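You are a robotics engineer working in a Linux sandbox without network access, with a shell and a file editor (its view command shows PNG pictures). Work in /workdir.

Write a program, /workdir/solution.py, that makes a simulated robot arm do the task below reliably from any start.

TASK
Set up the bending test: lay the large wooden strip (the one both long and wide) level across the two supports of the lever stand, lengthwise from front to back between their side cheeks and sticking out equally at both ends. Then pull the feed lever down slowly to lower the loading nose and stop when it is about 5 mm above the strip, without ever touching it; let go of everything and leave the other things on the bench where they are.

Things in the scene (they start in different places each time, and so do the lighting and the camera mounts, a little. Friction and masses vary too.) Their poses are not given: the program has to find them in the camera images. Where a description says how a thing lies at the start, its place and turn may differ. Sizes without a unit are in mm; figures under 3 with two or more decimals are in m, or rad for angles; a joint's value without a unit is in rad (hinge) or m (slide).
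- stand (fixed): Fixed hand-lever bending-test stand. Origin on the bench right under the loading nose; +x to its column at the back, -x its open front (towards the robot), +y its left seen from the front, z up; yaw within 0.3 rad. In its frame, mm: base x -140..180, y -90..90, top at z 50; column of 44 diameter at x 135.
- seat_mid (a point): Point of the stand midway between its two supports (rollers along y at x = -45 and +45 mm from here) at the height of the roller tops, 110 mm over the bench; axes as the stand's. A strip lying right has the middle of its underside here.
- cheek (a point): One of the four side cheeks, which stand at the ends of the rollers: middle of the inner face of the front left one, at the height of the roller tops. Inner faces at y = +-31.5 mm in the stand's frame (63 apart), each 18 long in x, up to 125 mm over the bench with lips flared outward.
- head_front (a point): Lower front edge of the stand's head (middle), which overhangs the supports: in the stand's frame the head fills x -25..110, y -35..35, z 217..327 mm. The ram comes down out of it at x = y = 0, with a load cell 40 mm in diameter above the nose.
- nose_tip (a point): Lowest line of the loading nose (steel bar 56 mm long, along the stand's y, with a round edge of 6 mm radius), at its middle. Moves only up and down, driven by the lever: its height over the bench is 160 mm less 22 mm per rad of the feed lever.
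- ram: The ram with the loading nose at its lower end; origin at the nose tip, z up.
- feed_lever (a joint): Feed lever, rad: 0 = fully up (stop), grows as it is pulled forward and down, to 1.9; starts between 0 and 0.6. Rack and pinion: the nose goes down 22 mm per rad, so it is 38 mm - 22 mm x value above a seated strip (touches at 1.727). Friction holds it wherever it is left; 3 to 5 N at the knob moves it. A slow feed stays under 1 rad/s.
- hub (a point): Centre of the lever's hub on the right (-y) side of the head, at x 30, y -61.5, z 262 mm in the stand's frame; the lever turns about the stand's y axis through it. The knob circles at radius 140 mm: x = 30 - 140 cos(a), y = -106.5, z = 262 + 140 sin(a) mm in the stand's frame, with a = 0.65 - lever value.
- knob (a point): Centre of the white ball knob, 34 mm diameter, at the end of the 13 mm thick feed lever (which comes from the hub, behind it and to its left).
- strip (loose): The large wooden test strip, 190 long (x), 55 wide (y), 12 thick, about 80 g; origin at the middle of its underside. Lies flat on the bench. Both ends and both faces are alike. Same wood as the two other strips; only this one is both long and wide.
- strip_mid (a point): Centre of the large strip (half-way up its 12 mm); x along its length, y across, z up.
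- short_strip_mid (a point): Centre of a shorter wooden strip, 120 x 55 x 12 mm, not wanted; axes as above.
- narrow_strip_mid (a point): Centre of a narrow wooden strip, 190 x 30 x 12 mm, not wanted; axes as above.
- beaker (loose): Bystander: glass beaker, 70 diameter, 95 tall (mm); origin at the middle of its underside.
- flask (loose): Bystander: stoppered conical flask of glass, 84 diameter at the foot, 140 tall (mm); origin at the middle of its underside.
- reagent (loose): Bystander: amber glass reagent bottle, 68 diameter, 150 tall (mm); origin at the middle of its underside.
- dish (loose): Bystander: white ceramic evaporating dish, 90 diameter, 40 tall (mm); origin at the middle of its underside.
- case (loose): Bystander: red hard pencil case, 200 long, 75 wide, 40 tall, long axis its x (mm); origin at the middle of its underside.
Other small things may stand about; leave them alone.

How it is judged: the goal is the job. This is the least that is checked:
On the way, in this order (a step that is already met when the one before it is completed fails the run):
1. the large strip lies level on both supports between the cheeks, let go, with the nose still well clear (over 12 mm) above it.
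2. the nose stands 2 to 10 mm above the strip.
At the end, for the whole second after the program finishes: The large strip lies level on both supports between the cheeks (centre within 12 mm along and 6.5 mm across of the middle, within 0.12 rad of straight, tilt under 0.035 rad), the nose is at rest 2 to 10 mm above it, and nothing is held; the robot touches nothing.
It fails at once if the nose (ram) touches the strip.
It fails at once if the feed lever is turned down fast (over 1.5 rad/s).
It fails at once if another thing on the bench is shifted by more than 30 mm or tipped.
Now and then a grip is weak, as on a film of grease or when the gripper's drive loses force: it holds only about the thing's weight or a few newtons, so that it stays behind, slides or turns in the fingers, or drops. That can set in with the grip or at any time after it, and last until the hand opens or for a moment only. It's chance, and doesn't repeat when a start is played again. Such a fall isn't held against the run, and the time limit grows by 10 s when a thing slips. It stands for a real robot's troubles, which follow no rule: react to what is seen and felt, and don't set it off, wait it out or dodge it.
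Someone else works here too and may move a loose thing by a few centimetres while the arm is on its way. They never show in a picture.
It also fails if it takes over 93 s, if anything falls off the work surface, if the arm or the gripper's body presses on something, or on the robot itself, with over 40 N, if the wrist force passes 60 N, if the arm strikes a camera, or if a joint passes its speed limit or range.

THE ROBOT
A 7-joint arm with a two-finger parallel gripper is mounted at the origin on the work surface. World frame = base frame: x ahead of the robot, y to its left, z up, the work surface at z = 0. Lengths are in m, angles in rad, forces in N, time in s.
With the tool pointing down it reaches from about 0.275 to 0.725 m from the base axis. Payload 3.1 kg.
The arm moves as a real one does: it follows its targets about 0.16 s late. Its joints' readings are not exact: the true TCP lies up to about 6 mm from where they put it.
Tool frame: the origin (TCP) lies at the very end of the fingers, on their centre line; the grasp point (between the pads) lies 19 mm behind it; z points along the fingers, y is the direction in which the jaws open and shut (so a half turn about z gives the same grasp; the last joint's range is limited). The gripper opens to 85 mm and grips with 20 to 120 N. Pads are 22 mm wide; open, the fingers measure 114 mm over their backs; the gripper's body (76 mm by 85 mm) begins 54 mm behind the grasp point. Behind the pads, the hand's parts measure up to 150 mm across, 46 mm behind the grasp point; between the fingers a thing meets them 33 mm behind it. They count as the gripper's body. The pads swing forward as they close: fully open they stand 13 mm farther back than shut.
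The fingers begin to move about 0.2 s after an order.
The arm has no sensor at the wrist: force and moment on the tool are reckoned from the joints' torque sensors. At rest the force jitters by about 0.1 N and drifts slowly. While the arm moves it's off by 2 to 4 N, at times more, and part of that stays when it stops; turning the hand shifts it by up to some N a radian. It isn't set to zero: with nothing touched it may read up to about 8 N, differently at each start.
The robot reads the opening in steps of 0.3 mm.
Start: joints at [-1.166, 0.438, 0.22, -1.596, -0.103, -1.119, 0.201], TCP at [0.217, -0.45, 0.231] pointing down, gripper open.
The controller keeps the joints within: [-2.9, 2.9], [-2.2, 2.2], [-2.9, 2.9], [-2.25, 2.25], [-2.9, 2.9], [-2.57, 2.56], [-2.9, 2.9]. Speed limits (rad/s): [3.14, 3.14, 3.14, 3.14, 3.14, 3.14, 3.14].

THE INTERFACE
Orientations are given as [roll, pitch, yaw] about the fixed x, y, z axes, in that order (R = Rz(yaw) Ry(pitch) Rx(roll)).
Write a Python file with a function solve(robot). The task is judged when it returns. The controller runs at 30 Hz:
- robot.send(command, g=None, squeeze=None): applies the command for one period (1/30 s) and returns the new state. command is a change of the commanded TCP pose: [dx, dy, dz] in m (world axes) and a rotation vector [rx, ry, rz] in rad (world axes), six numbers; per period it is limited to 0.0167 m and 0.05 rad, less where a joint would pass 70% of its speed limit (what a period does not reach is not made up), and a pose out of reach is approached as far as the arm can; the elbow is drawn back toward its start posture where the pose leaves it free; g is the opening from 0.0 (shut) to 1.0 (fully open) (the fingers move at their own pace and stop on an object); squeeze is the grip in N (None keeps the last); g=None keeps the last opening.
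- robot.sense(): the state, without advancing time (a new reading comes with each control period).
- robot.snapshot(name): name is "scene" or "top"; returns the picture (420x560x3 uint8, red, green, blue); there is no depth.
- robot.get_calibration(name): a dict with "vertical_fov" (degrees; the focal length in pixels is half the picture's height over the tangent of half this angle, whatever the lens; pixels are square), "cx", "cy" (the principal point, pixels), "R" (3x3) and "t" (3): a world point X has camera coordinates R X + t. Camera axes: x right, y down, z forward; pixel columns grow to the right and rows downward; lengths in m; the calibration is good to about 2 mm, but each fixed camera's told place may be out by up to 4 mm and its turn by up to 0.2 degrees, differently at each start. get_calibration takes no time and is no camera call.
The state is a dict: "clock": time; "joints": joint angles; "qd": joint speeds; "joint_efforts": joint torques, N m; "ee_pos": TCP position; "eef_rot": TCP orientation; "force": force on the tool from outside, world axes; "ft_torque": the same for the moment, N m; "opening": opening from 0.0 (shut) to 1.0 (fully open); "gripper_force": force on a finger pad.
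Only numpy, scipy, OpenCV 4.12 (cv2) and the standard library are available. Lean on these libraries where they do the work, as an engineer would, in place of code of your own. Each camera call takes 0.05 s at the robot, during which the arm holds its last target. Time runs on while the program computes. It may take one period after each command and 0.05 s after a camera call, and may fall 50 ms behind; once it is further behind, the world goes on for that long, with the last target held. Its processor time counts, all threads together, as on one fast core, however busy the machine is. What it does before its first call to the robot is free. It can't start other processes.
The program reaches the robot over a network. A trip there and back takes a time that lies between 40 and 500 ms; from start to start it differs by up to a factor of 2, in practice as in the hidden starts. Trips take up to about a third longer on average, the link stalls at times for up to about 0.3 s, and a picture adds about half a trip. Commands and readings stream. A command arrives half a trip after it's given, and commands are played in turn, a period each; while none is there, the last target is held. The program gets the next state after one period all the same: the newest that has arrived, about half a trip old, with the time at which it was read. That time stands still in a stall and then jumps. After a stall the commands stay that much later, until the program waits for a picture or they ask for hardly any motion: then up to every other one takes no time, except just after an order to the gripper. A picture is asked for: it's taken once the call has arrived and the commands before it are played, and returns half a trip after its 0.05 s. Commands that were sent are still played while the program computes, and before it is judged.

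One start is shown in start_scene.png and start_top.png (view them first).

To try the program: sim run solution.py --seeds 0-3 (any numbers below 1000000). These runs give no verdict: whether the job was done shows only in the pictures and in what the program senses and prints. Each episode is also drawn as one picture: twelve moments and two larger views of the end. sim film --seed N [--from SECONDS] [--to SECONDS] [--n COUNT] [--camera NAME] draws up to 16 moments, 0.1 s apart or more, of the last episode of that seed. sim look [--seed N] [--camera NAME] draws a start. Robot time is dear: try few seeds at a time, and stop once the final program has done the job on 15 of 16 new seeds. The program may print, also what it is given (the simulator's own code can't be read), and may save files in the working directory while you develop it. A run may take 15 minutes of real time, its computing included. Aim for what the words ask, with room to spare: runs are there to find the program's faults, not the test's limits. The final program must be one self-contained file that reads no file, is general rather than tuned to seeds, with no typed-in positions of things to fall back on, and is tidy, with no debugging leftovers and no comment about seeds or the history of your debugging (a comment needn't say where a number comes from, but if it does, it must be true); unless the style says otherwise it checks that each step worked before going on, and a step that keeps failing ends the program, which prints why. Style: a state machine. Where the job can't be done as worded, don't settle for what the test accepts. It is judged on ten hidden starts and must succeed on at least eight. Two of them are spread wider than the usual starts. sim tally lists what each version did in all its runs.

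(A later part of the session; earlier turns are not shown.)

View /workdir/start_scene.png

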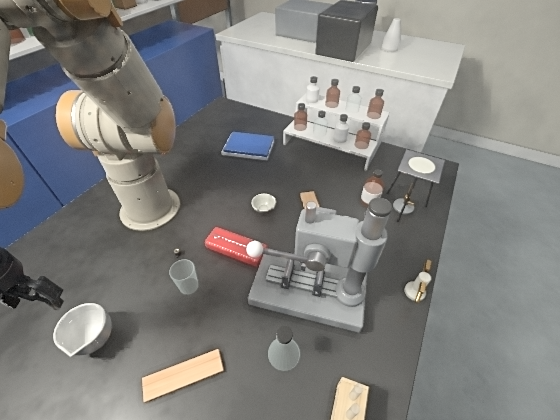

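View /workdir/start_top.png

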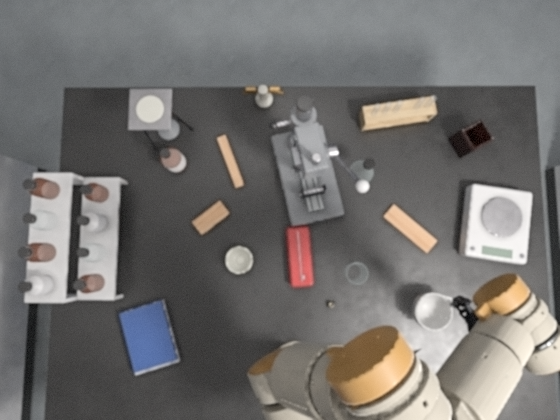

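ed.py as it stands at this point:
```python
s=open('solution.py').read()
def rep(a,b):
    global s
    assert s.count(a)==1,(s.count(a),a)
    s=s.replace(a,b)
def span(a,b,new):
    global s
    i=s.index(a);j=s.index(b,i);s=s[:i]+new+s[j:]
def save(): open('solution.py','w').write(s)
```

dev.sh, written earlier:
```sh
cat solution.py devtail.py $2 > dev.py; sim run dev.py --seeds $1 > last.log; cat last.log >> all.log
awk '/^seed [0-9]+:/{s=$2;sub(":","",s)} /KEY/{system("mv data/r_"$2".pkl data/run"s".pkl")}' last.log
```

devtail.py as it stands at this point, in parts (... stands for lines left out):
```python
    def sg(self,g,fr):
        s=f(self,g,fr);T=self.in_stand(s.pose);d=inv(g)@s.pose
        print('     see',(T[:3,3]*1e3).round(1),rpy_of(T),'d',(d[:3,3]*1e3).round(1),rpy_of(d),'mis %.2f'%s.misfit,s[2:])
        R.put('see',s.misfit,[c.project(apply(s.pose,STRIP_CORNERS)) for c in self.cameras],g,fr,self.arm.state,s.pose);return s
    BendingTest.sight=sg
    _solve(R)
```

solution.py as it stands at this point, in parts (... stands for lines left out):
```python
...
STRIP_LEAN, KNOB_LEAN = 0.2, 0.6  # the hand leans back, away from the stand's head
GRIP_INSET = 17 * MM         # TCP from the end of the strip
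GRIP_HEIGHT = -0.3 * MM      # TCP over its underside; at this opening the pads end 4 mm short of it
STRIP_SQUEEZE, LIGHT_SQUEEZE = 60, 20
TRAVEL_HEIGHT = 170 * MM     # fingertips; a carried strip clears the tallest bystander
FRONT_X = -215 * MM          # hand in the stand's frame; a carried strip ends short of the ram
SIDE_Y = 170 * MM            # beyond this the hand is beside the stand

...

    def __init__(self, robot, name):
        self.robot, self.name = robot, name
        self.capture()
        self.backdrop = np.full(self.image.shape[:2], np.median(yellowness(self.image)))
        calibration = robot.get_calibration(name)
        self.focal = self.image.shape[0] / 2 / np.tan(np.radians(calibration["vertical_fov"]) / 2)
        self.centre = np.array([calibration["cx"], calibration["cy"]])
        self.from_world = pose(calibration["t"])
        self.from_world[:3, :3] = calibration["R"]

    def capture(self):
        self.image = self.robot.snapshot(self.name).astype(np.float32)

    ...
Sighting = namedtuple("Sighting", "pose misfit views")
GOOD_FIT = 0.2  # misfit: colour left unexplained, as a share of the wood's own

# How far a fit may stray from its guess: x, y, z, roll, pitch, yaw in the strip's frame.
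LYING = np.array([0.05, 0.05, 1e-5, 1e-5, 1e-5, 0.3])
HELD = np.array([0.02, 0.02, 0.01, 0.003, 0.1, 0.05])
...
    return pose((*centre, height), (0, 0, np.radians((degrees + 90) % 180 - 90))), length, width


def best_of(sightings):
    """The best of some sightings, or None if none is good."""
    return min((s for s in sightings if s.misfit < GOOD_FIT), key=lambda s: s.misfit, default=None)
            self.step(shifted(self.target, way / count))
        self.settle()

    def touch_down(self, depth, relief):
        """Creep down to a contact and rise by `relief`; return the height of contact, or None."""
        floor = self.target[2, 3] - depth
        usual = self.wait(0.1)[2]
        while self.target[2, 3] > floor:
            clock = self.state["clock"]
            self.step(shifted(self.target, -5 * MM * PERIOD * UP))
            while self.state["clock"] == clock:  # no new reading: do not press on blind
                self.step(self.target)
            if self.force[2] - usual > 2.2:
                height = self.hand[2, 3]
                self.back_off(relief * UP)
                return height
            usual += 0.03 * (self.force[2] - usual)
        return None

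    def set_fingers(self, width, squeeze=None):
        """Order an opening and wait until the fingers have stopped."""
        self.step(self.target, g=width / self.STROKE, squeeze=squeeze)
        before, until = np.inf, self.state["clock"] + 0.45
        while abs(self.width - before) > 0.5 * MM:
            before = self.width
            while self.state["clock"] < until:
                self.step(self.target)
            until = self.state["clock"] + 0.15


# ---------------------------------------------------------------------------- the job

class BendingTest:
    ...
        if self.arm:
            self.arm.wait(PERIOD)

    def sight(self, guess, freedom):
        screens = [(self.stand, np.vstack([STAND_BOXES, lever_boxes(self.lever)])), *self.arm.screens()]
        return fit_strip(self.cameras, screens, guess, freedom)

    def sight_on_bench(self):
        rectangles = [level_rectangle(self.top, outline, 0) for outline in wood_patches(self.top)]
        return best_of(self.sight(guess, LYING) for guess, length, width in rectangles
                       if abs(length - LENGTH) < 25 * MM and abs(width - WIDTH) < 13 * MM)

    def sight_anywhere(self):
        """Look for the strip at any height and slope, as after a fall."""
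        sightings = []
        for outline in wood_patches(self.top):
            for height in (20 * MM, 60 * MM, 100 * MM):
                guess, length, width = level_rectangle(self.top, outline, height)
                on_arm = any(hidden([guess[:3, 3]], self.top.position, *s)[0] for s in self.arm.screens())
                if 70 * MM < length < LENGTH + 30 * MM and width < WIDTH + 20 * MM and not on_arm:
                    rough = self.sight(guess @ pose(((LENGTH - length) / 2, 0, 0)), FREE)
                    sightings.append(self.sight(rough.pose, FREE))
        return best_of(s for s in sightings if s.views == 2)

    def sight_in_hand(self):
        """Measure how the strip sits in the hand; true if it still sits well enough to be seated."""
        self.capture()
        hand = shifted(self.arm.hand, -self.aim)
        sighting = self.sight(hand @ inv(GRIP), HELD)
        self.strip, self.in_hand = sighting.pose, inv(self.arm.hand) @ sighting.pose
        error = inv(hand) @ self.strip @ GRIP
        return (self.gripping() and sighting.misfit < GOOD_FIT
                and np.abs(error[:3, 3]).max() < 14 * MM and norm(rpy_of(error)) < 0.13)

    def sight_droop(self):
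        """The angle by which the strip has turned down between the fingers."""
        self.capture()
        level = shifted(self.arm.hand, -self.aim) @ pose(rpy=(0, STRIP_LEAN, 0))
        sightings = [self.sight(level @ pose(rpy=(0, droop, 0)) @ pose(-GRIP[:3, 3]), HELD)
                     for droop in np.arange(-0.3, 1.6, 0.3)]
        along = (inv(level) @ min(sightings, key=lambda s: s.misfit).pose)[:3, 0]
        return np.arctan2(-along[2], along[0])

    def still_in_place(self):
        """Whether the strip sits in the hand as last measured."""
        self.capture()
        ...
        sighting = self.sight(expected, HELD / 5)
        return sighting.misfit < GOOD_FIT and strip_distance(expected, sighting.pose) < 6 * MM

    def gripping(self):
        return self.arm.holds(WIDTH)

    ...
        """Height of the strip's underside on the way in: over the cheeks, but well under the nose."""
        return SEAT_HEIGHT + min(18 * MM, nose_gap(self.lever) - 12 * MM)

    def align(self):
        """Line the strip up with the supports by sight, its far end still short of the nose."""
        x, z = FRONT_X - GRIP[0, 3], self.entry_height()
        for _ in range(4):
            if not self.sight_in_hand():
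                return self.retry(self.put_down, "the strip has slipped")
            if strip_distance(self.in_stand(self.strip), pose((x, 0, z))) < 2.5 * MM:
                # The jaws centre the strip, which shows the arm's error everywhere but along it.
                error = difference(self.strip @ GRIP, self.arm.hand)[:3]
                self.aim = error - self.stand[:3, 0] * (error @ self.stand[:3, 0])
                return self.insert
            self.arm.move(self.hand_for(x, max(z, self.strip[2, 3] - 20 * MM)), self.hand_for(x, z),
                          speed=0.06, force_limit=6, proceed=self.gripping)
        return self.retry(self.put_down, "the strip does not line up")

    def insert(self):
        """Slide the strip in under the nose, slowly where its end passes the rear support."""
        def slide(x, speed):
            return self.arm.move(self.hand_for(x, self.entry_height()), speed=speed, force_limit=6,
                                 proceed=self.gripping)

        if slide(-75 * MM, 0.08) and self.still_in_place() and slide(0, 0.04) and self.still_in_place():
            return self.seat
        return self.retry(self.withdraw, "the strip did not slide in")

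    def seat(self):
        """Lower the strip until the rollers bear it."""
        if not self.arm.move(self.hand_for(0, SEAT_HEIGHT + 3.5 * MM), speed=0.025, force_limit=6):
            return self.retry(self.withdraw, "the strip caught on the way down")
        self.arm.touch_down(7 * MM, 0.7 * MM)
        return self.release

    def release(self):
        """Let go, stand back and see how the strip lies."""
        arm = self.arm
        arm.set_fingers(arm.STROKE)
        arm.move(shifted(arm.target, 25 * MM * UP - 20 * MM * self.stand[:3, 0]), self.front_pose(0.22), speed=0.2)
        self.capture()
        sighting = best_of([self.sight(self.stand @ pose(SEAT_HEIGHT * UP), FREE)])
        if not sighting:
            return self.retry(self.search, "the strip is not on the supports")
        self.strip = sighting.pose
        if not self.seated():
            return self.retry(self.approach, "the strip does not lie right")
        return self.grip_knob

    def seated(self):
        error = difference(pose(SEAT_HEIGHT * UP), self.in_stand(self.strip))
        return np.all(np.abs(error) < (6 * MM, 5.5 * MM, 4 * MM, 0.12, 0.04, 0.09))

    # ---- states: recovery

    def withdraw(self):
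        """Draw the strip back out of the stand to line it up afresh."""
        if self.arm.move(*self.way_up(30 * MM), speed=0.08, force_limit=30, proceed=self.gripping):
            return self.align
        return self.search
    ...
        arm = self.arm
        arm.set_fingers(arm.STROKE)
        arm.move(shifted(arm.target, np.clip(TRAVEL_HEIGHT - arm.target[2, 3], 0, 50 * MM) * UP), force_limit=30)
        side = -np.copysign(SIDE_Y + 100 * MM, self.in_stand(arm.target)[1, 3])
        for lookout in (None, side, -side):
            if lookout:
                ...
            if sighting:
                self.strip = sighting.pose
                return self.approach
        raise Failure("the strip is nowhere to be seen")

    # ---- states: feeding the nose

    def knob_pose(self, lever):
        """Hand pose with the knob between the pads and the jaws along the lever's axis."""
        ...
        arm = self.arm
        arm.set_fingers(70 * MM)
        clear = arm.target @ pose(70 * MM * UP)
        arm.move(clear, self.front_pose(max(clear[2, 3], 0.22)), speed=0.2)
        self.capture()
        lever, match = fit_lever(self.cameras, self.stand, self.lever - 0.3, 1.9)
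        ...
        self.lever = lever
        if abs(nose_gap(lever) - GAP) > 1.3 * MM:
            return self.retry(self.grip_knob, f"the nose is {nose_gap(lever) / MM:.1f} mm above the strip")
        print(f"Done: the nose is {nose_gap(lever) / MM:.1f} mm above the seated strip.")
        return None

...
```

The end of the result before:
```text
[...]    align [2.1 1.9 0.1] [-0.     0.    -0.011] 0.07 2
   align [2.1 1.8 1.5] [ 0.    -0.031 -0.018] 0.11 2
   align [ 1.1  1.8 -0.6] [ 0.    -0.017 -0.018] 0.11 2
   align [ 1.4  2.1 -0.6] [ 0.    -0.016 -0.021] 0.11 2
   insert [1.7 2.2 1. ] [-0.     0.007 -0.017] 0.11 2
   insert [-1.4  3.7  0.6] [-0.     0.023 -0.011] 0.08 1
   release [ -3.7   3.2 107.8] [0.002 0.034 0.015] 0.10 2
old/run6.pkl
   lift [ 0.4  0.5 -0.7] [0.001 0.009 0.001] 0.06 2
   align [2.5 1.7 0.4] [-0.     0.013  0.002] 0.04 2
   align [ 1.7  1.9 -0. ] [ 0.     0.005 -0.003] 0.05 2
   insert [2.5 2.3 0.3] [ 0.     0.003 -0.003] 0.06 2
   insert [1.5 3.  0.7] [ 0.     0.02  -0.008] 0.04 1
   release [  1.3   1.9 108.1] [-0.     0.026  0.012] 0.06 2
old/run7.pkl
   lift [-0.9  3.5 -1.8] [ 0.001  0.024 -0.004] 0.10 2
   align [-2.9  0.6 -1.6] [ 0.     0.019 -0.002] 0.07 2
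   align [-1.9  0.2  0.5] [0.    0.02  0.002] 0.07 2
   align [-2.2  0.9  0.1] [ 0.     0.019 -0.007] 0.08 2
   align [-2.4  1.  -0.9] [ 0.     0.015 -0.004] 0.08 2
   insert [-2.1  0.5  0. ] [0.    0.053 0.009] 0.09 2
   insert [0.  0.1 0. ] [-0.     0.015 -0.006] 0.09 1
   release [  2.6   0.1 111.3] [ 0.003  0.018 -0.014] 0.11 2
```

```bash
cd /workdir; python - <<'E'
from ed import *
span("# How far a fit may","STRIP_CORNERS",'''# How far a fit may stray from its guess: x, y, z, roll, pitch, yaw in the strip's axes at the grip.
LYING = np.array([0.05, 0.05, 1e-5, 1e-5, 1e-5, 0.3])
HELD = np.array([0.01, 0.01, 0.002, 0.003, 0.015, 0.05])
TRIM = np.array([0.0005, 0.001, 0.0004, 0.001, 0.002, 0.008])
FREE = np.array([0.03, 0.03, 0.03, 0.1, 0.3, 0.3])

''')
span("    def touch_down","# ---------------------------------------------------------------------------- the job",'''    def touch_down(self, depth, relief):
        """Creep down to a contact and rise by `relief`; return the height of contact, or None."""
        usual = self.wait(0.1)[2]
        floor, sag = self.target[2, 3] - depth, self.hand[2, 3] - self.target[2, 3]
        deadline = self.state["clock"] + 8
        while self.target[2, 3] > floor and self.state["clock"] < deadline:
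            # Contact is stiff, so the target never runs far ahead of the last reading.
            ahead = self.hand[2, 3] - self.target[2, 3] - sag > 1.6 * MM
            self.step(self.target if ahead else shifted(self.target, -5 * MM * PERIOD * UP))
            if self.force[2] - usual > 2.2:
                height = self.hand[2, 3]
                self.back_off(relief * UP)
                return height
            usual += 0.03 * (self.force[2] - usual)
        return None

    def set_fingers(self, width, squeeze=None):
        """Order an opening; wait for the fingers to start, and then to stop."""
        self.step(self.target, g=width / self.STROKE, squeeze=squeeze)
        last, until = self.width, self.state["clock"] + 1.5
        while self.state["clock"] < until and abs(self.width - width) > MM:
            self.step(self.target)
            if abs(self.width - last) > MM:
                last, until = self.width, self.state["clock"] + 0.25


''')
span("    def sight(self","    def sight_in_hand",'''    def sight(self, guess, freedom):
        screens = [(self.stand, np.vstack([STAND_BOXES, lever_boxes(self.lever)])), *self.arm.screens()]
        return fit_strip(self.cameras, screens, guess, freedom)

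    def sight_on_bench(self):
        """Look for a patch of wood, flat on the bench, that is both long and wide."""
        rectangles = [level_rectangle(self.top, outline, 0) for outline in wood_patches(self.top)]
        return best_of(self.sight(guess, LYING) for guess, length, width in rectangles
                       if abs(length - LENGTH) < 25 * MM and abs(width - WIDTH) < 13 * MM and in_reach(guess))

    def sight_anywhere(self):
        """Look for the strip at any height and slope, as after a fall."""
        sightings = []
        for outline in wood_patches(self.top):
            for height in (20 * MM, 60 * MM, 100 * MM):
                guess, length, width = level_rectangle(self.top, outline, height)
                if 70 * MM < length < LENGTH + 40 * MM and width < WIDTH + 25 * MM and in_reach(guess):
                    rough = self.sight(guess @ pose(((LENGTH - length) / 2, 0, 0)), FREE)
                    sightings.append(self.sight(rough.pose, FREE))
        return best_of(s for s in sightings if s.views == 2 and -10 * MM < s.pose[2, 3] < NOSE_TOP)

''')
rep("def best_of",'''def in_reach(strip):
    return 0.25 < norm(strip[:2, 3]) < 0.88 and strip[0, 3] > 0.15


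def best_of''')
rep("""np.abs(error[:3, 3]).max() < 14 * MM and norm(rpy_of(error)) < 0.13)""","""np.abs(error[:3, 3]).max() < 14 * MM and np.abs(rpy_of(error)).max() < 0.1)""")
rep("""pose(-GRIP[:3, 3]), HELD)
                     for droop in np.arange(-0.3, 1.6, 0.3)]""","""pose(-GRIP[:3, 3]), HANGING)
                     for droop in np.arange(-0.25, 1.6, 0.25)]""")
rep("TRIM =","HANGING = np.array([0.005, 0.002, 0.005, 0.003, 0.15, 0.01])\nTRIM =")
span("    def still_in_place","    def gripping",'''    def slip(self):
        """How far the strip's middle has moved from its measured place in the hand, in its own axes."""
        self.capture()
        expected = self.arm.hand @ self.in_hand
        sighting = best_of([self.sight(expected, HELD)])
        return (inv(expected) @ sighting.pose)[:3, 3] if sighting else np.full(3, np.inf)

''')
span("    def align(self)","    # ---- states: recovery",'''    def align(self):
        """Line the strip up with the supports by sight, its far end still short of the nose."""
        x, z = FRONT_X - GRIP[0, 3], self.entry_height()
        if not self.sight_in_hand():
            return self.retry(self.put_down, "the strip has slipped")
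        lowered = self.arm.move(self.hand_for(x, z + 20 * MM), self.hand_for(x, z),
                                speed=0.05, force_limit=6, proceed=self.gripping)
        if not lowered or norm(self.slip()) > MAX_SLIP:
            return self.retry(self.withdraw, "the strip does not line up")
        self.strip = self.sight(self.arm.hand @ self.in_hand, TRIM).pose
        self.in_hand = inv(self.arm.hand) @ self.strip
        # The jaws centre the strip, so it shows the arm's sideways error at the stand.
        across = self.stand[:2, 1]
        self.aim[:2] = across * (difference(self.strip @ GRIP, self.arm.hand)[:2] @ across)
        return self.insert

    def insert(self):
        """Slide the strip in under the nose, slowly where its end passes the rear support."""
        def slide(x, speed):
            return self.arm.move(self.hand_for(x, self.entry_height()), speed=speed, force_limit=6,
                                 proceed=self.gripping)

        if (slide(-80 * MM, 0.08) and norm(self.slip()) < MAX_SLIP
                and slide(0, 0.045) and abs(self.slip()[0]) < 25 * MM):
            return self.seat
        return self.retry(self.withdraw if self.gripping() else self.release, "the strip did not slide in")

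    def seat(self):
        """Lower the strip until the rollers bear it."""
        if not self.arm.move(self.hand_for(0, SEAT_HEIGHT + 5 * MM), speed=0.02, force_limit=6):
            return self.retry(self.withdraw, "the strip caught on the way down")
        if self.gripping():
            self.arm.touch_down(10 * MM, 0.7 * MM)
        return self.release

    def release(self):
        """Let go, stand back and see how the strip lies."""
        arm = self.arm
        arm.set_fingers(arm.STROKE)
        arm.move(shifted(arm.target, 25 * MM * UP - 20 * MM * self.stand[:3, 0]), self.front_pose(LOOK_HEIGHT),
                 speed=0.2, force_limit=30)
        self.capture()
        if self.seated():
            return self.grip_knob
        return self.retry(self.search, "the strip does not lie right")

''')
rep("    def gripping",'''    def seated(self):
        """Whether the pictures show the strip level on the rollers, centred and straight."""
        seat = self.stand @ pose(SEAT_HEIGHT * UP)
        sighting = self.sight(seat, LYING)
        error = inv(seat) @ sighting.pose
        return (sighting.misfit < GOOD_FIT and abs(error[0, 3]) < 7 * MM and abs(error[1, 3]) < 5.5 * MM
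                and abs(rpy_of(error)[2]) < 0.09)

    def gripping''')
rep("max(clear[2, 3], 0.22)","max(clear[2, 3], LOOK_HEIGHT)")
rep("FRONT_X = -215","LOOK_HEIGHT = 220 * MM       # fingertips; both cameras see the supports past the hand\nFRONT_X = -215")
rep("STRIP_SQUEEZE, LIGHT_SQUEEZE = 60, 20\n","STRIP_SQUEEZE, LIGHT_SQUEEZE = 60, 20  # N\nMAX_SLIP = 6 * MM            # of the strip's middle in the hand, on the way in\n")
rep("""self.arm.move(*self.way_up(30 * MM), speed=0.08, force_limit=30, proceed=self.gripping):""","""self.arm.move(*self.way_up(20 * MM), self.front_pose(), speed=0.08, force_limit=30,
                         proceed=self.gripping):""")
span("        side = -np.copysign","        raise Failure(\"the strip is nowhere",'''        self.capture()
        sighting = self.sight_on_bench() or best_of([self.sight(self.clear_spot, LYING)])
        lookouts = [self.stand @ pose((FRONT_X, y, LOOK_HEIGHT), (0, -STRIP_LEAN, 0)) for y in (0, 0.25, -0.25)]
        while not sighting and lookouts:
            arm.move(*self.route(lookouts.pop(0)))
            self.capture()
            sighting = self.sight_on_bench() or self.sight_anywhere()
        if not sighting:
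    ''')
rep('''nowhere to be seen")
''','''nowhere to be seen")
        self.strip = sighting.pose
        return self.approach
''')
rep('''        print(f"Done''','''        if not self.seated():
            raise Failure("the nose is down, but the strip no longer looks seated")
        print(f"Done''')
save()
E
sed -i 's/,s\[2:\])/,s[2])/' devtail.py; sh dev.sh 8-13; cat last.log
```

```text
seed 8: ran (44.17 s, 1.14 s of it while the program computed)
  peaks (forces smoothed over 0.04 s; joint_speed as a share of its limit): {'wrist_N': 21.94, 'joint_speed': 0.38}; upsets: ['strip was moved 16 mm at 2.9 s']
  printed:
    KEY 177510
     >survey 0.3
         see [-161.5 -325.6    0. ] [-0.    -0.    -0.851] d [-0.5 -1.5  0. ] [-0.    -0.     0.006] mis 0.07 2
     >approach 1.1 w 85.0 aim [0. 0. 0.] lev 0.505 q4 -1.60
         see [-150.1 -314.5    0. ] [-0.    -0.    -0.853] d [-0.9 15.9  0. ] [-0.    -0.    -0.002] mis 0.08 2
    6.0 s: the strip has moved; next: approach
     >approach 6.0 w 85.0 aim [0. 0. 0.] lev 0.505 q4 -1.84
         see [-150.  -314.7    0. ] [-0.    -0.    -0.852] d [ 0.2 -0.   0. ] [-0.    -0.     0.001] mis 0.08 2
     >grasp 7.1 w 85.0 aim [0. 0. 0.] lev 0.505 q4 -1.82
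     >lift 13.1 w 53.0 aim [0.  0.  0.6] lev 0.505 q4 -1.79
         see [-148.6 -314.8   61.6] [-0.001 -0.007 -0.86 ] d [1.5 1.7 1.5] [-0.    -0.007 -0.008] mis 0.09 2
     >carry 15.1 w 53.0 aim [0.  0.  0.6] lev 0.505 q4 -1.78
     >align 17.3 w 53.0 aim [0.  0.  0.6] lev 0.505 q4 -2.12
         see [-136.4    1.   170.6] [-0.002  0.002 -0.005] d [2.5 1.  0.6] [-0.     0.    -0.005] mis 0.08 2
         see [-139.7   -0.1  123.2] [-0.001  0.007 -0.004] d [-1.3 -0.3 -1.1] [ 0.     0.004 -0.004] mis 0.07 2
         see [-138.8   -0.5  124.1] [-0.001  0.003 -0.003] d [-0.4 -0.6 -0.2] [ 0.     0.    -0.003] mis 0.07 2
     >insert 19.9 w 53.0 aim [ 0.2 -1.   0.6] lev 0.505 q4 -2.14
         see [-80.8   0.1 124.6] [-0.001  0.002  0.003] d [-0.   1.8 -0. ] [0.    0.    0.005] mis 0.05 2
         see [ -2.2   0.9 124.6] [-0.001  0.002 -0.009] d [-1.4  0.9 -0. ] [-0.     0.001 -0.009] mis 0.07 1
     >seat 24.9 w 53.0 aim [ 0.2 -1.   0.6] lev 0.505 q4 -1.72
     >release 27.4 w 53.0 aim [ 0.2 -1.   0.6] lev 0.505 q4 -1.73
         see [ -2.    0.5 110. ] [ 0.    -0.     0.004] d [-2.   0.5 -0. ] [ 0.    -0.     0.004] mis 0.08 2
     >grip_knob 29.9 w 85.0 aim [ 0.2 -1.   0.6] lev 0.505 q4 -2.00
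     >feed 34.7 w 32.4 aim [ 0.2 -1.   0.6] lev 0.505 q4 -1.89
     >check_gap 39.2 w 32.4 aim [ 0.2 -1.   0.6] lev 0.505 q4 -1.93
         see [ -1.9   0.6 110. ] [0.    0.    0.004] d [-1.9  0.6  0. ] [0.    0.    0.004] mis 0.10 2
    Done: the nose is 4.7 mm above the seated strip.
seed 9: ran (52.74 s, 1.5 s of it while the program computed)
  peaks (forces smoothed over 0.04 s; joint_speed as a share of its limit): {'wrist_N': 15.29, 'joint_speed': 0.45}; upsets: ['strip was moved 22 mm at 4.6 s']
  printed:
    KEY 618446
     >survey 0.2
         see [-95.2 410.5  -0. ] [ 0.     0.    -0.781] d [-0.9 -1.  -0. ] [ 0.     0.    -0.001] mis 0.08 2
     >approach 1.0 w 85.0 aim [0. 0. 0.] lev 0.435 q4 -1.60
         see [-115.4  402.    -0. ] [ 0.     0.    -0.772] d [ -8.3 -20.3  -0. ] [0.   0.   0.01] mis 0.10 2
    7.5 s: the strip has moved; next: approach
     >approach 7.5 w 85.0 aim [0. 0. 0.] lev 0.435 q4 -1.48
         see [-115.3  402.    -0. ] [ 0.     0.    -0.777] d [ 0.   0.1 -0. ] [ 0.     0.    -0.005] mis 0.11 2
     >grasp 8.7 w 85.0 aim [0. 0. 0.] lev 0.435 q4 -1.56
     >lift 14.4 w 53.0 aim [0.  0.  0.9] lev 0.435 q4 -1.52
         see [-115.6  400.3   62.6] [-0.001 -0.009 -0.796] d [ 0.9 -1.1  3.1] [ 0.    -0.009 -0.019] mis 0.14 2
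     >carry 15.9 w 53.0 aim [0.  0.  0.9] lev 0.435 q4 -1.51
     >align 19.3 w 53.0 aim [0.  0.  0.9] lev 0.435 q4 -2.02
         see [-130.6    6.2  167.6] [-0.     0.01  -0.009] d [ 6.4  6.2 -1.8] [-0.     0.01  -0.009] mis 0.05 2
         see [-140.1   -1.2  127.4] [ 0.    -0.003  0.002] d [-1.7 -1.5  1.7] [-0.    -0.005  0.002] mis 0.10 2
         see [-138.6    0.2  125.6] [0.    0.002 0.001] d [-0.2 -0.1 -0.1] [-0.     0.     0.001] mis 0.10 2
     >insert 21.9 w 53.0 aim [ 1.1 -6.7  0.9] lev 0.435 q4 -2.07
         see [-86.8  -0.8 127.5] [-0.    -0.003 -0.001] d [-6.7 -0.9  1. ] [-0.    -0.003 -0.001] mis 0.12 2
    23.6 s: the strip did not slide in; next: withdraw
     >withdraw 23.6 w 53.0 aim [ 1.1 -6.7  0.9] lev 0.435 q4 -1.90
     >align 25.4 w 53.0 aim [ 1.1 -6.7  0.9] lev 0.435 q4 -1.99
         see [-131.9    6.6  166.7] [ 0.     0.012 -0.012] d [ 5.3 -0.3 -2.4] [-0.     0.012 -0.012] mis 0.06 2
         see [-138.4   -3.   128.8] [ 0.   -0.01  0.  ] d [-0.9 -2.3  2.4] [ 0.    -0.01   0.002] mis 0.10 2
         see [-137.5   -1.   126.3] [0.    0.    0.001] d [-0.  -0.3 -0.1] [ 0.    -0.     0.003] mis 0.10 2
     >insert 28.0 w 53.0 aim [ 1.2 -6.9  0.9] lev 0.435 q4 -2.04
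         see [-85.3  -0.7 128. ] [-0.    -0.005  0.002] d [-5.2 -0.9  1.6] [-0.    -0.005  0.001] mis 0.11 2
         see [ -6.1   0.9 126.4] [ 0.  0. -0.] d [-6.   1.   0.1] [ 0. -0. -0.] mis 0.10 1
     >seat 32.4 w 53.0 aim [ 1.2 -6.9  0.9] lev 0.435 q4 -1.65
     >release 35.4 w 53.0 aim [ 1.2 -6.9  0.9] lev 0.435 q4 -1.67
         see [ -4.5  -0.1 110. ] [-0.     0.    -0.002] d [-4.5 -0.1 -0. ] [-0.     0.    -0.002] mis 0.10 2
     >grip_knob 38.5 w 85.0 aim [ 1.2 -6.9  0.9] lev 0.435 q4 -1.92
     >feed 43.5 w 32.4 aim [ 1.2 -6.9  0.9] lev 0.435 q4 -1.75
     >check_gap 48.2 w 32.4 aim [ 1.2 -6.9  0.9] lev 0.435 q4 -1.80
         see [ -4.6   0.  110. ] [-0.     0.    -0.003] d [-4.6  0.  -0. ] [-0.     0.    -0.003] mis 0.10 2
    Done: the nose is 5.8 mm above the seated strip.
seed 10: ran (88.23 s, 1.26 s of it while the program computed)
  peaks (forces smoothed over 0.04 s; joint_speed as a share of its limit): {'wrist_N': 17.58, 'joint_speed': 0.39}
  printed:
    KEY 226754
     >survey 0.2
         see [ -64.1 -358.2   -0. ] [ 0.     0.    -0.044] d [-1.6 -2.8 -0. ] [ 0.     0.    -0.004] mis 0.09 2
     >approach 1.1 w 85.0 aim [0. 0. 0.] lev 0.310 q4 -1.60
         see [ -63.4 -358.3   -0. ] [ 0.     0.    -0.043] d [ 0.7 -0.  -0. ] [0.    0.    0.001] mis 0.08 2
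     >grasp 5.3 w 85.0 aim [0. 0. 0.] lev 0.310 q4 -1.76
     >lift 11.1 w 54.2 aim [0.  0.  0.8] lev 0.310 q4 -1.72
         see [ -62.8 -353.2   54.1] [ 0.001  0.028 -0.04 ] d [ 1.3  4.8 -5.3] [0.    0.027 0.003] mis 0.13 2
     >carry 12.6 w 52.6 aim [0.  0.  0.8] lev 0.310 q4 -1.72
     >align 15.5 w 52.6 aim [0.  0.  0.8] lev 0.310 q4 -2.01
         see [-137.8    3.6  165. ] [-0.001  0.018 -0.001] d [-0.7  3.7 -4.6] [-0.     0.018 -0.001] mis 0.05 2
         see [-137.3    0.   126.6] [-0.001  0.007 -0.007] d [ 0.3  0.3 -1.1] [ 0.     0.006 -0.007] mis 0.06 2
         see [-137.6   -0.3  127.6] [-0.001  0.002 -0.002] d [ 0.1 -0.  -0.2] [ 0.     0.    -0.002] mis 0.08 2
     >insert 17.8 w 52.6 aim [-0.8 -3.8  0.8] lev 0.310 q4 -2.06
         see [-81.7   0.9 126.5] [ 0.     0.01  -0.011] d [-1.4  0.7 -1.4] [ 0.     0.009 -0.012] mis 0.06 2
         see [ -1.3   1.2 127.8] [-0.     0.002 -0.027] d [-0.9  1.1 -0. ] [-0.     0.001 -0.028] mis 0.07 1
     >seat 22.3 w 52.6 aim [-0.8 -3.8  0.8] lev 0.310 q4 -1.65
     >release 25.4 w 52.6 aim [-0.8 -3.8  0.8] lev 0.310 q4 -1.67
         see [ -2.1   1.9 110. ] [-0.    -0.     0.009] d [-2.1  1.9  0. ] [-0.    -0.     0.009] mis 0.09 2
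     >grip_knob 27.9 w 85.0 aim [-0.8 -3.8  0.8] lev 0.310 q4 -1.93
     >feed 33.9 w 32.4 aim [-0.8 -3.8  0.8] lev 0.310 q4 -1.95
     >check_gap 38.9 w 32.4 aim [-0.8 -3.8  0.8] lev 0.310 q4 -1.94
    42.3 s: the nose is 6.9 mm above the strip; next: grip_knob
     >grip_knob 42.3 w 69.9 aim [-0.8 -3.8  0.8] lev 1.415 q4 -1.85
     >feed 46.7 w 32.4 aim [-0.8 -3.8  0.8] lev 1.415 q4 -1.96
     >check_gap 47.6 w 32.4 aim [-0.8 -3.8  0.8] lev 1.415 q4 -1.93
    51.0 s: the nose is 3.4 mm above the strip; next: grip_knob
     >grip_knob 51.0 w 69.9 aim [-0.8 -3.8  0.8] lev 1.575 q4 -1.84
     >feed 56.3 w 32.4 aim [-0.8 -3.8  0.8] lev 1.575 q4 -1.91
     >check_gap 57.6 w 32.4 aim [-0.8 -3.8  0.8] lev 1.575 q4 -1.92
    61.4 s: the nose is 6.8 mm above the strip; next: grip_knob
     >grip_knob 61.4 w 69.9 aim [-0.8 -3.8  0.8] lev 1.420 q4 -1.84
     >feed 65.5 w 32.4 aim [-0.8 -3.8  0.8] lev 1.420 q4 -1.96
     >check_gap 66.3 w 32.4 aim [-0.8 -3.8  0.8] lev 1.420 q4 -1.93
    69.4 s: the nose is 3.0 mm above the strip; next: grip_knob
     >grip_knob 69.4 w 69.9 aim [-0.8 -3.8  0.8] lev 1.590 q4 -1.84
     >feed 73.8 w 32.4 aim [-0.8 -3.8  0.8] lev 1.590 q4 -1.91
     >check_gap 74.8 w 32.4 aim [-0.8 -3.8  0.8] lev 1.590 q4 -1.93
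    77.9 s: the nose is 6.8 mm above the strip; next: grip_knob
     >grip_knob 77.9 w 69.9 aim [-0.8 -3.8  0.8] lev 1.420 q4 -1.84
     >feed 82.6 w 32.4 aim [-0.8 -3.8  0.8] lev 1.420 q4 -1.95
     >check_gap 83.5 w 32.4 aim [-0.8 -3.8  0.8] lev 1.420 q4 -1.93
    86.9 s: the nose is 3.4 mm above the strip; next: grip_knob
    Stopped: still no success after 6 tries of 'grip_knob'.
seed 11: ran (44.97 s, 1.2 s of it while the program computed)
  peaks (forces smoothed over 0.04 s; joint_speed as a share of its limit): {'wrist_N': 13.66, 'joint_speed': 0.48}
  printed:
    KEY 688322
     >survey 0.2
         see [-105.1 -312.6   -0. ] [0.    0.    0.763] d [-1.7  0.8 -0. ] [0.    0.    0.005] mis 0.11 2
     >approach 0.8 w 85.0 aim [0. 0. 0.] lev 0.010 q4 -1.60
         see [-104.6 -312.4   -0. ] [0.    0.    0.762] d [ 0.5 -0.2 -0. ] [-0.  0. -0.] mis 0.09 2
     >grasp 5.8 w 85.0 aim [0. 0. 0.] lev 0.010 q4 -1.64
     >lift 11.1 w 53.0 aim [0.  0.  0.9] lev 0.010 q4 -1.60
         see [-104.  -309.7   63. ] [ 0.002 -0.013  0.723] d [2.9 0.2 2.9] [ 0.    -0.013 -0.039] mis 0.11 2
     >carry 13.0 w 53.0 aim [0.  0.  0.9] lev 0.010 q4 -1.59
     >align 16.1 w 53.0 aim [0.  0.  0.9] lev 0.010 q4 -2.03
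         see [-138.2   -2.4  169.6] [ 0.003  0.005 -0.031] d [-1.2 -2.5 -0.5] [ 0.     0.005 -0.03 ] mis 0.07 2
         see [-137.1   -0.8  129.3] [ 0.001 -0.006 -0.009] d [0.1 0.1 1.2] [ 0.    -0.007 -0.01 ] mis 0.08 2
         see [-137.1   -0.4  128.3] [ 0.001  0.    -0.001] d [0.1 0.5 0.1] [ 0.    -0.    -0.001] mis 0.09 2
     >insert 18.4 w 53.0 aim [-0.1 -0.4  0.9] lev 0.010 q4 -2.08
         see [-80.9   0.  127.4] [ 0.002  0.003 -0.008] d [-0.  -0.4 -0.4] [ 0.     0.002 -0.009] mis 0.08 2
         see [ -3.7   0.4 127.8] [ 0.002  0.001 -0.011] d [-3. -0.  0.] [ 0.     0.    -0.012] mis 0.05 1
     >seat 23.2 w 53.0 aim [-0.1 -0.4  0.9] lev 0.010 q4 -1.69
     >release 26.9 w 53.0 aim [-0.1 -0.4  0.9] lev 0.010 q4 -1.71
         see [ -3.4  -2.4 110. ] [-0.     0.    -0.039] d [-3.4 -2.4  0. ] [-0.     0.    -0.039] mis 0.11 2
     >grip_knob 29.4 w 85.0 aim [-0.1 -0.4  0.9] lev 0.010 q4 -1.98
     >feed 34.3 w 32.4 aim [-0.1 -0.4  0.9] lev 0.010 q4 -1.86
     >check_gap 40.1 w 32.4 aim [-0.1 -0.4  0.9] lev 0.010 q4 -1.99
         see [ -4.4  -0.1 110. ] [-0.    -0.    -0.002] d [-4.4 -0.1  0. ] [-0.    -0.    -0.002] mis 0.09 2
    Done: the nose is 5.3 mm above the seated strip.
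seed 12: ran (45.18 s, 1.21 s of it while the program computed)
  peaks (forces smoothed over 0.04 s; joint_speed as a share of its limit): {'wrist_N': 11.96, 'joint_speed': 0.34}
  printed:
    KEY 380329
     >survey 0.2
         see [-220.1 -387.7   -0. ] [-0.     0.     0.387] d [-1.1 -1.9 -0. ] [-0.     0.     0.002] mis 0.04 2
     >approach 0.9 w 85.0 aim [0. 0. 0.] lev 0.255 q4 -1.60
         see [-220.  -387.9   -0. ] [-0.     0.     0.388] d [ 0.  -0.1 -0. ] [-0.     0.     0.001] mis 0.05 2
     >grasp 5.7 w 85.0 aim [0. 0. 0.] lev 0.255 q4 -1.57
     >lift 11.1 w 53.0 aim [0. 0. 1.] lev 0.255 q4 -1.53
         see [-220.2 -384.3   56.2] [0.002 0.011 0.363] d [ 1.7  1.6 -3.9] [-0.     0.011 -0.025] mis 0.06 2
     >carry 13.2 w 53.0 aim [0. 0. 1.] lev 0.255 q4 -1.52
     >align 16.5 w 53.0 aim [0. 0. 1.] lev 0.255 q4 -2.05
         see [-141.1    2.2  167.6] [ 0.001  0.01  -0.023] d [-3.1  1.7 -1.5] [ 0.     0.009 -0.025] mis 0.06 2
         see [-138.7   -0.7  128. ] [ 0.003 -0.001  0.006] d [-0.2 -1.3  0.5] [ 0.    -0.003  0.006] mis 0.08 2
         see [-138.6    0.   127.5] [ 0.003  0.002 -0.001] d [-0.1 -0.5  0. ] [ 0.    -0.    -0.001] mis 0.09 2
     >insert 18.7 w 53.0 aim [ 0.2 -3.1  1. ] lev 0.255 q4 -2.09
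         see [-77.5   0.3 127. ] [ 0.003  0.007 -0.018] d [ 3.3 -0.4 -0.8] [ 0.     0.006 -0.019] mis 0.06 2
         see [ -1.7  -2.6 127.7] [0.003 0.001 0.003] d [-1.  -3.4 -0. ] [ 0.    -0.001  0.003] mis 0.09 1
     >seat 23.5 w 53.0 aim [ 0.2 -3.1  1. ] lev 0.255 q4 -1.68
     >release 26.2 w 53.0 aim [ 0.2 -3.1  1. ] lev 0.255 q4 -1.70
         see [ -0.5  -1.9 110. ] [ 0.     0.    -0.039] d [-0.5 -1.9 -0. ] [ 0.     0.    -0.039] mis 0.09 2
     >grip_knob 28.6 w 85.0 aim [ 0.2 -3.1  1. ] lev 0.255 q4 -1.98
     >feed 34.8 w 32.4 aim [ 0.2 -3.1  1. ] lev 0.255 q4 -1.82
     >check_gap 40.1 w 32.4 aim [ 0.2 -3.1  1. ] lev 0.255 q4 -1.92
         see [ -0.9   2.2 110. ] [-0.     0.     0.021] d [-0.9  2.2 -0. ] [-0.     0.     0.021] mis 0.10 2
    Done: the nose is 5.3 mm above the seated strip.
seed 13: ran (54.41 s, 1.19 s of it while the program computed)
  peaks (forces smoothed over 0.04 s; joint_speed as a share of its limit): {'wrist_N': 15.63, 'joint_speed': 0.45}; upsets: ['strip was moved 32 mm at 2.3 s']
  printed:
    KEY 585760
     >survey 0.2
         see [ -44.1 -401.2    0. ] [-0.     0.     0.901] d [-1.1  0.1  0. ] [-0.     0.     0.005] mis 0.08 2
     >approach 0.9 w 85.0 aim [0. 0. 0.] lev 0.060 q4 -1.60
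         see [ -57.2 -429.9    0. ] [-0.     0.     0.902] d [-30.7  -7.6  -0. ] [-0.     0.     0.001] mis 0.08 2
    5.9 s: the strip has moved; next: approach
     >approach 5.9 w 85.0 aim [0. 0. 0.] lev 0.060 q4 -1.28
         see [ -57.2 -429.9   -0. ] [-0.     0.     0.901] d [-0.  0. -0.] [-0.     0.    -0.001] mis 0.07 2
     >grasp 7.1 w 85.0 aim [0. 0. 0.] lev 0.060 q4 -1.23
     >lift 12.5 w 53.0 aim [0.  0.  1.1] lev 0.060 q4 -1.21
         see [ -57.7 -427.9   62.1] [ 0.001 -0.006  0.88 ] d [1.6 0.9 2.5] [-0.    -0.006 -0.022] mis 0.07 2
     >carry 14.2 w 53.0 aim [0.  0.  1.1] lev 0.060 q4 -1.20
     >align 18.0 w 53.0 aim [0.  0.  1.1] lev 0.060 q4 -1.97
         see [-143.1    3.   167.5] [-0.     0.006 -0.023] d [-5.1  2.  -1.3] [ 0.     0.005 -0.026] mis 0.08 2
         see [-138.1   -1.5  129.8] [ 0.001 -0.009 -0.005] d [-1.4 -0.3  1.6] [ 0.    -0.009 -0.003] mis 0.06 2
         see [-136.8   -0.9  128.3] [ 0.001 -0.001 -0.002] d [-0.1  0.2  0.1] [-0. -0. -0.] mis 0.07 2
     >insert 20.3 w 53.0 aim [-0.6 -4.1  1.1] lev 0.060 q4 -2.02
         see [-80.7   0.3 128.2] [ 0.    -0.001 -0.003] d [-0.5  0.2  0.2] [ 0.    -0.001 -0.005] mis 0.08 2
         see [ -0.1   1.  127.9] [0.001 0.    0.004] d [-0.   0.8  0. ] [-0.    -0.     0.004] mis 0.09 1
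     >seat 25.3 w 53.0 aim [-0.6 -4.1  1.1] lev 0.060 q4 -1.63
     >release 28.2 w 53.0 aim [-0.6 -4.1  1.1] lev 0.060 q4 -1.65
         see [  2.6   1.  110. ] [-0.    -0.     0.004] d [2.6 1.  0. ] [-0.    -0.     0.004] mis 0.12 2
     >grip_knob 30.6 w 85.0 aim [-0.6 -4.1  1.1] lev 0.060 q4 -1.94
     >feed 35.4 w 32.4 aim [-0.6 -4.1  1.1] lev 0.060 q4 -1.89
     >check_gap 41.1 w 32.4 aim [-0.6 -4.1  1.1] lev 0.060 q4 -1.96
    44.4 s: the nose is 6.9 mm above the strip; next: grip_knob
     >grip_knob 44.4 w 69.9 aim [-0.6 -4.1  1.1] lev 1.415 q4 -1.83
     >feed 48.7 w 32.4 aim [-0.6 -4.1  1.1] lev 1.415 q4 -1.96
     >check_gap 49.6 w 32.4 aim [-0.6 -4.1  1.1] lev 1.415 q4 -1.94
         see [  2.9   1.  110. ] [-0.    -0.     0.002] d [2.9 1.  0. ] [-0.    -0.     0.002] mis 0.13 2
    Done: the nose is 4.0 mm above the seated strip.
seed 8 drawn, picture: /workdir/pics/film_32_8.png
seed 9 drawn, picture: /workdir/pics/film_32_9.png
seed 10 drawn, picture: /workdir/pics/film_32_10.png
seed 11 drawn, picture: /workdir/pics/film_32_11.png
seed 12 drawn, picture: /workdir/pics/film_32_12.png
seed 13 drawn, picture: /workdir/pics/film_32_13.png
6 run
```

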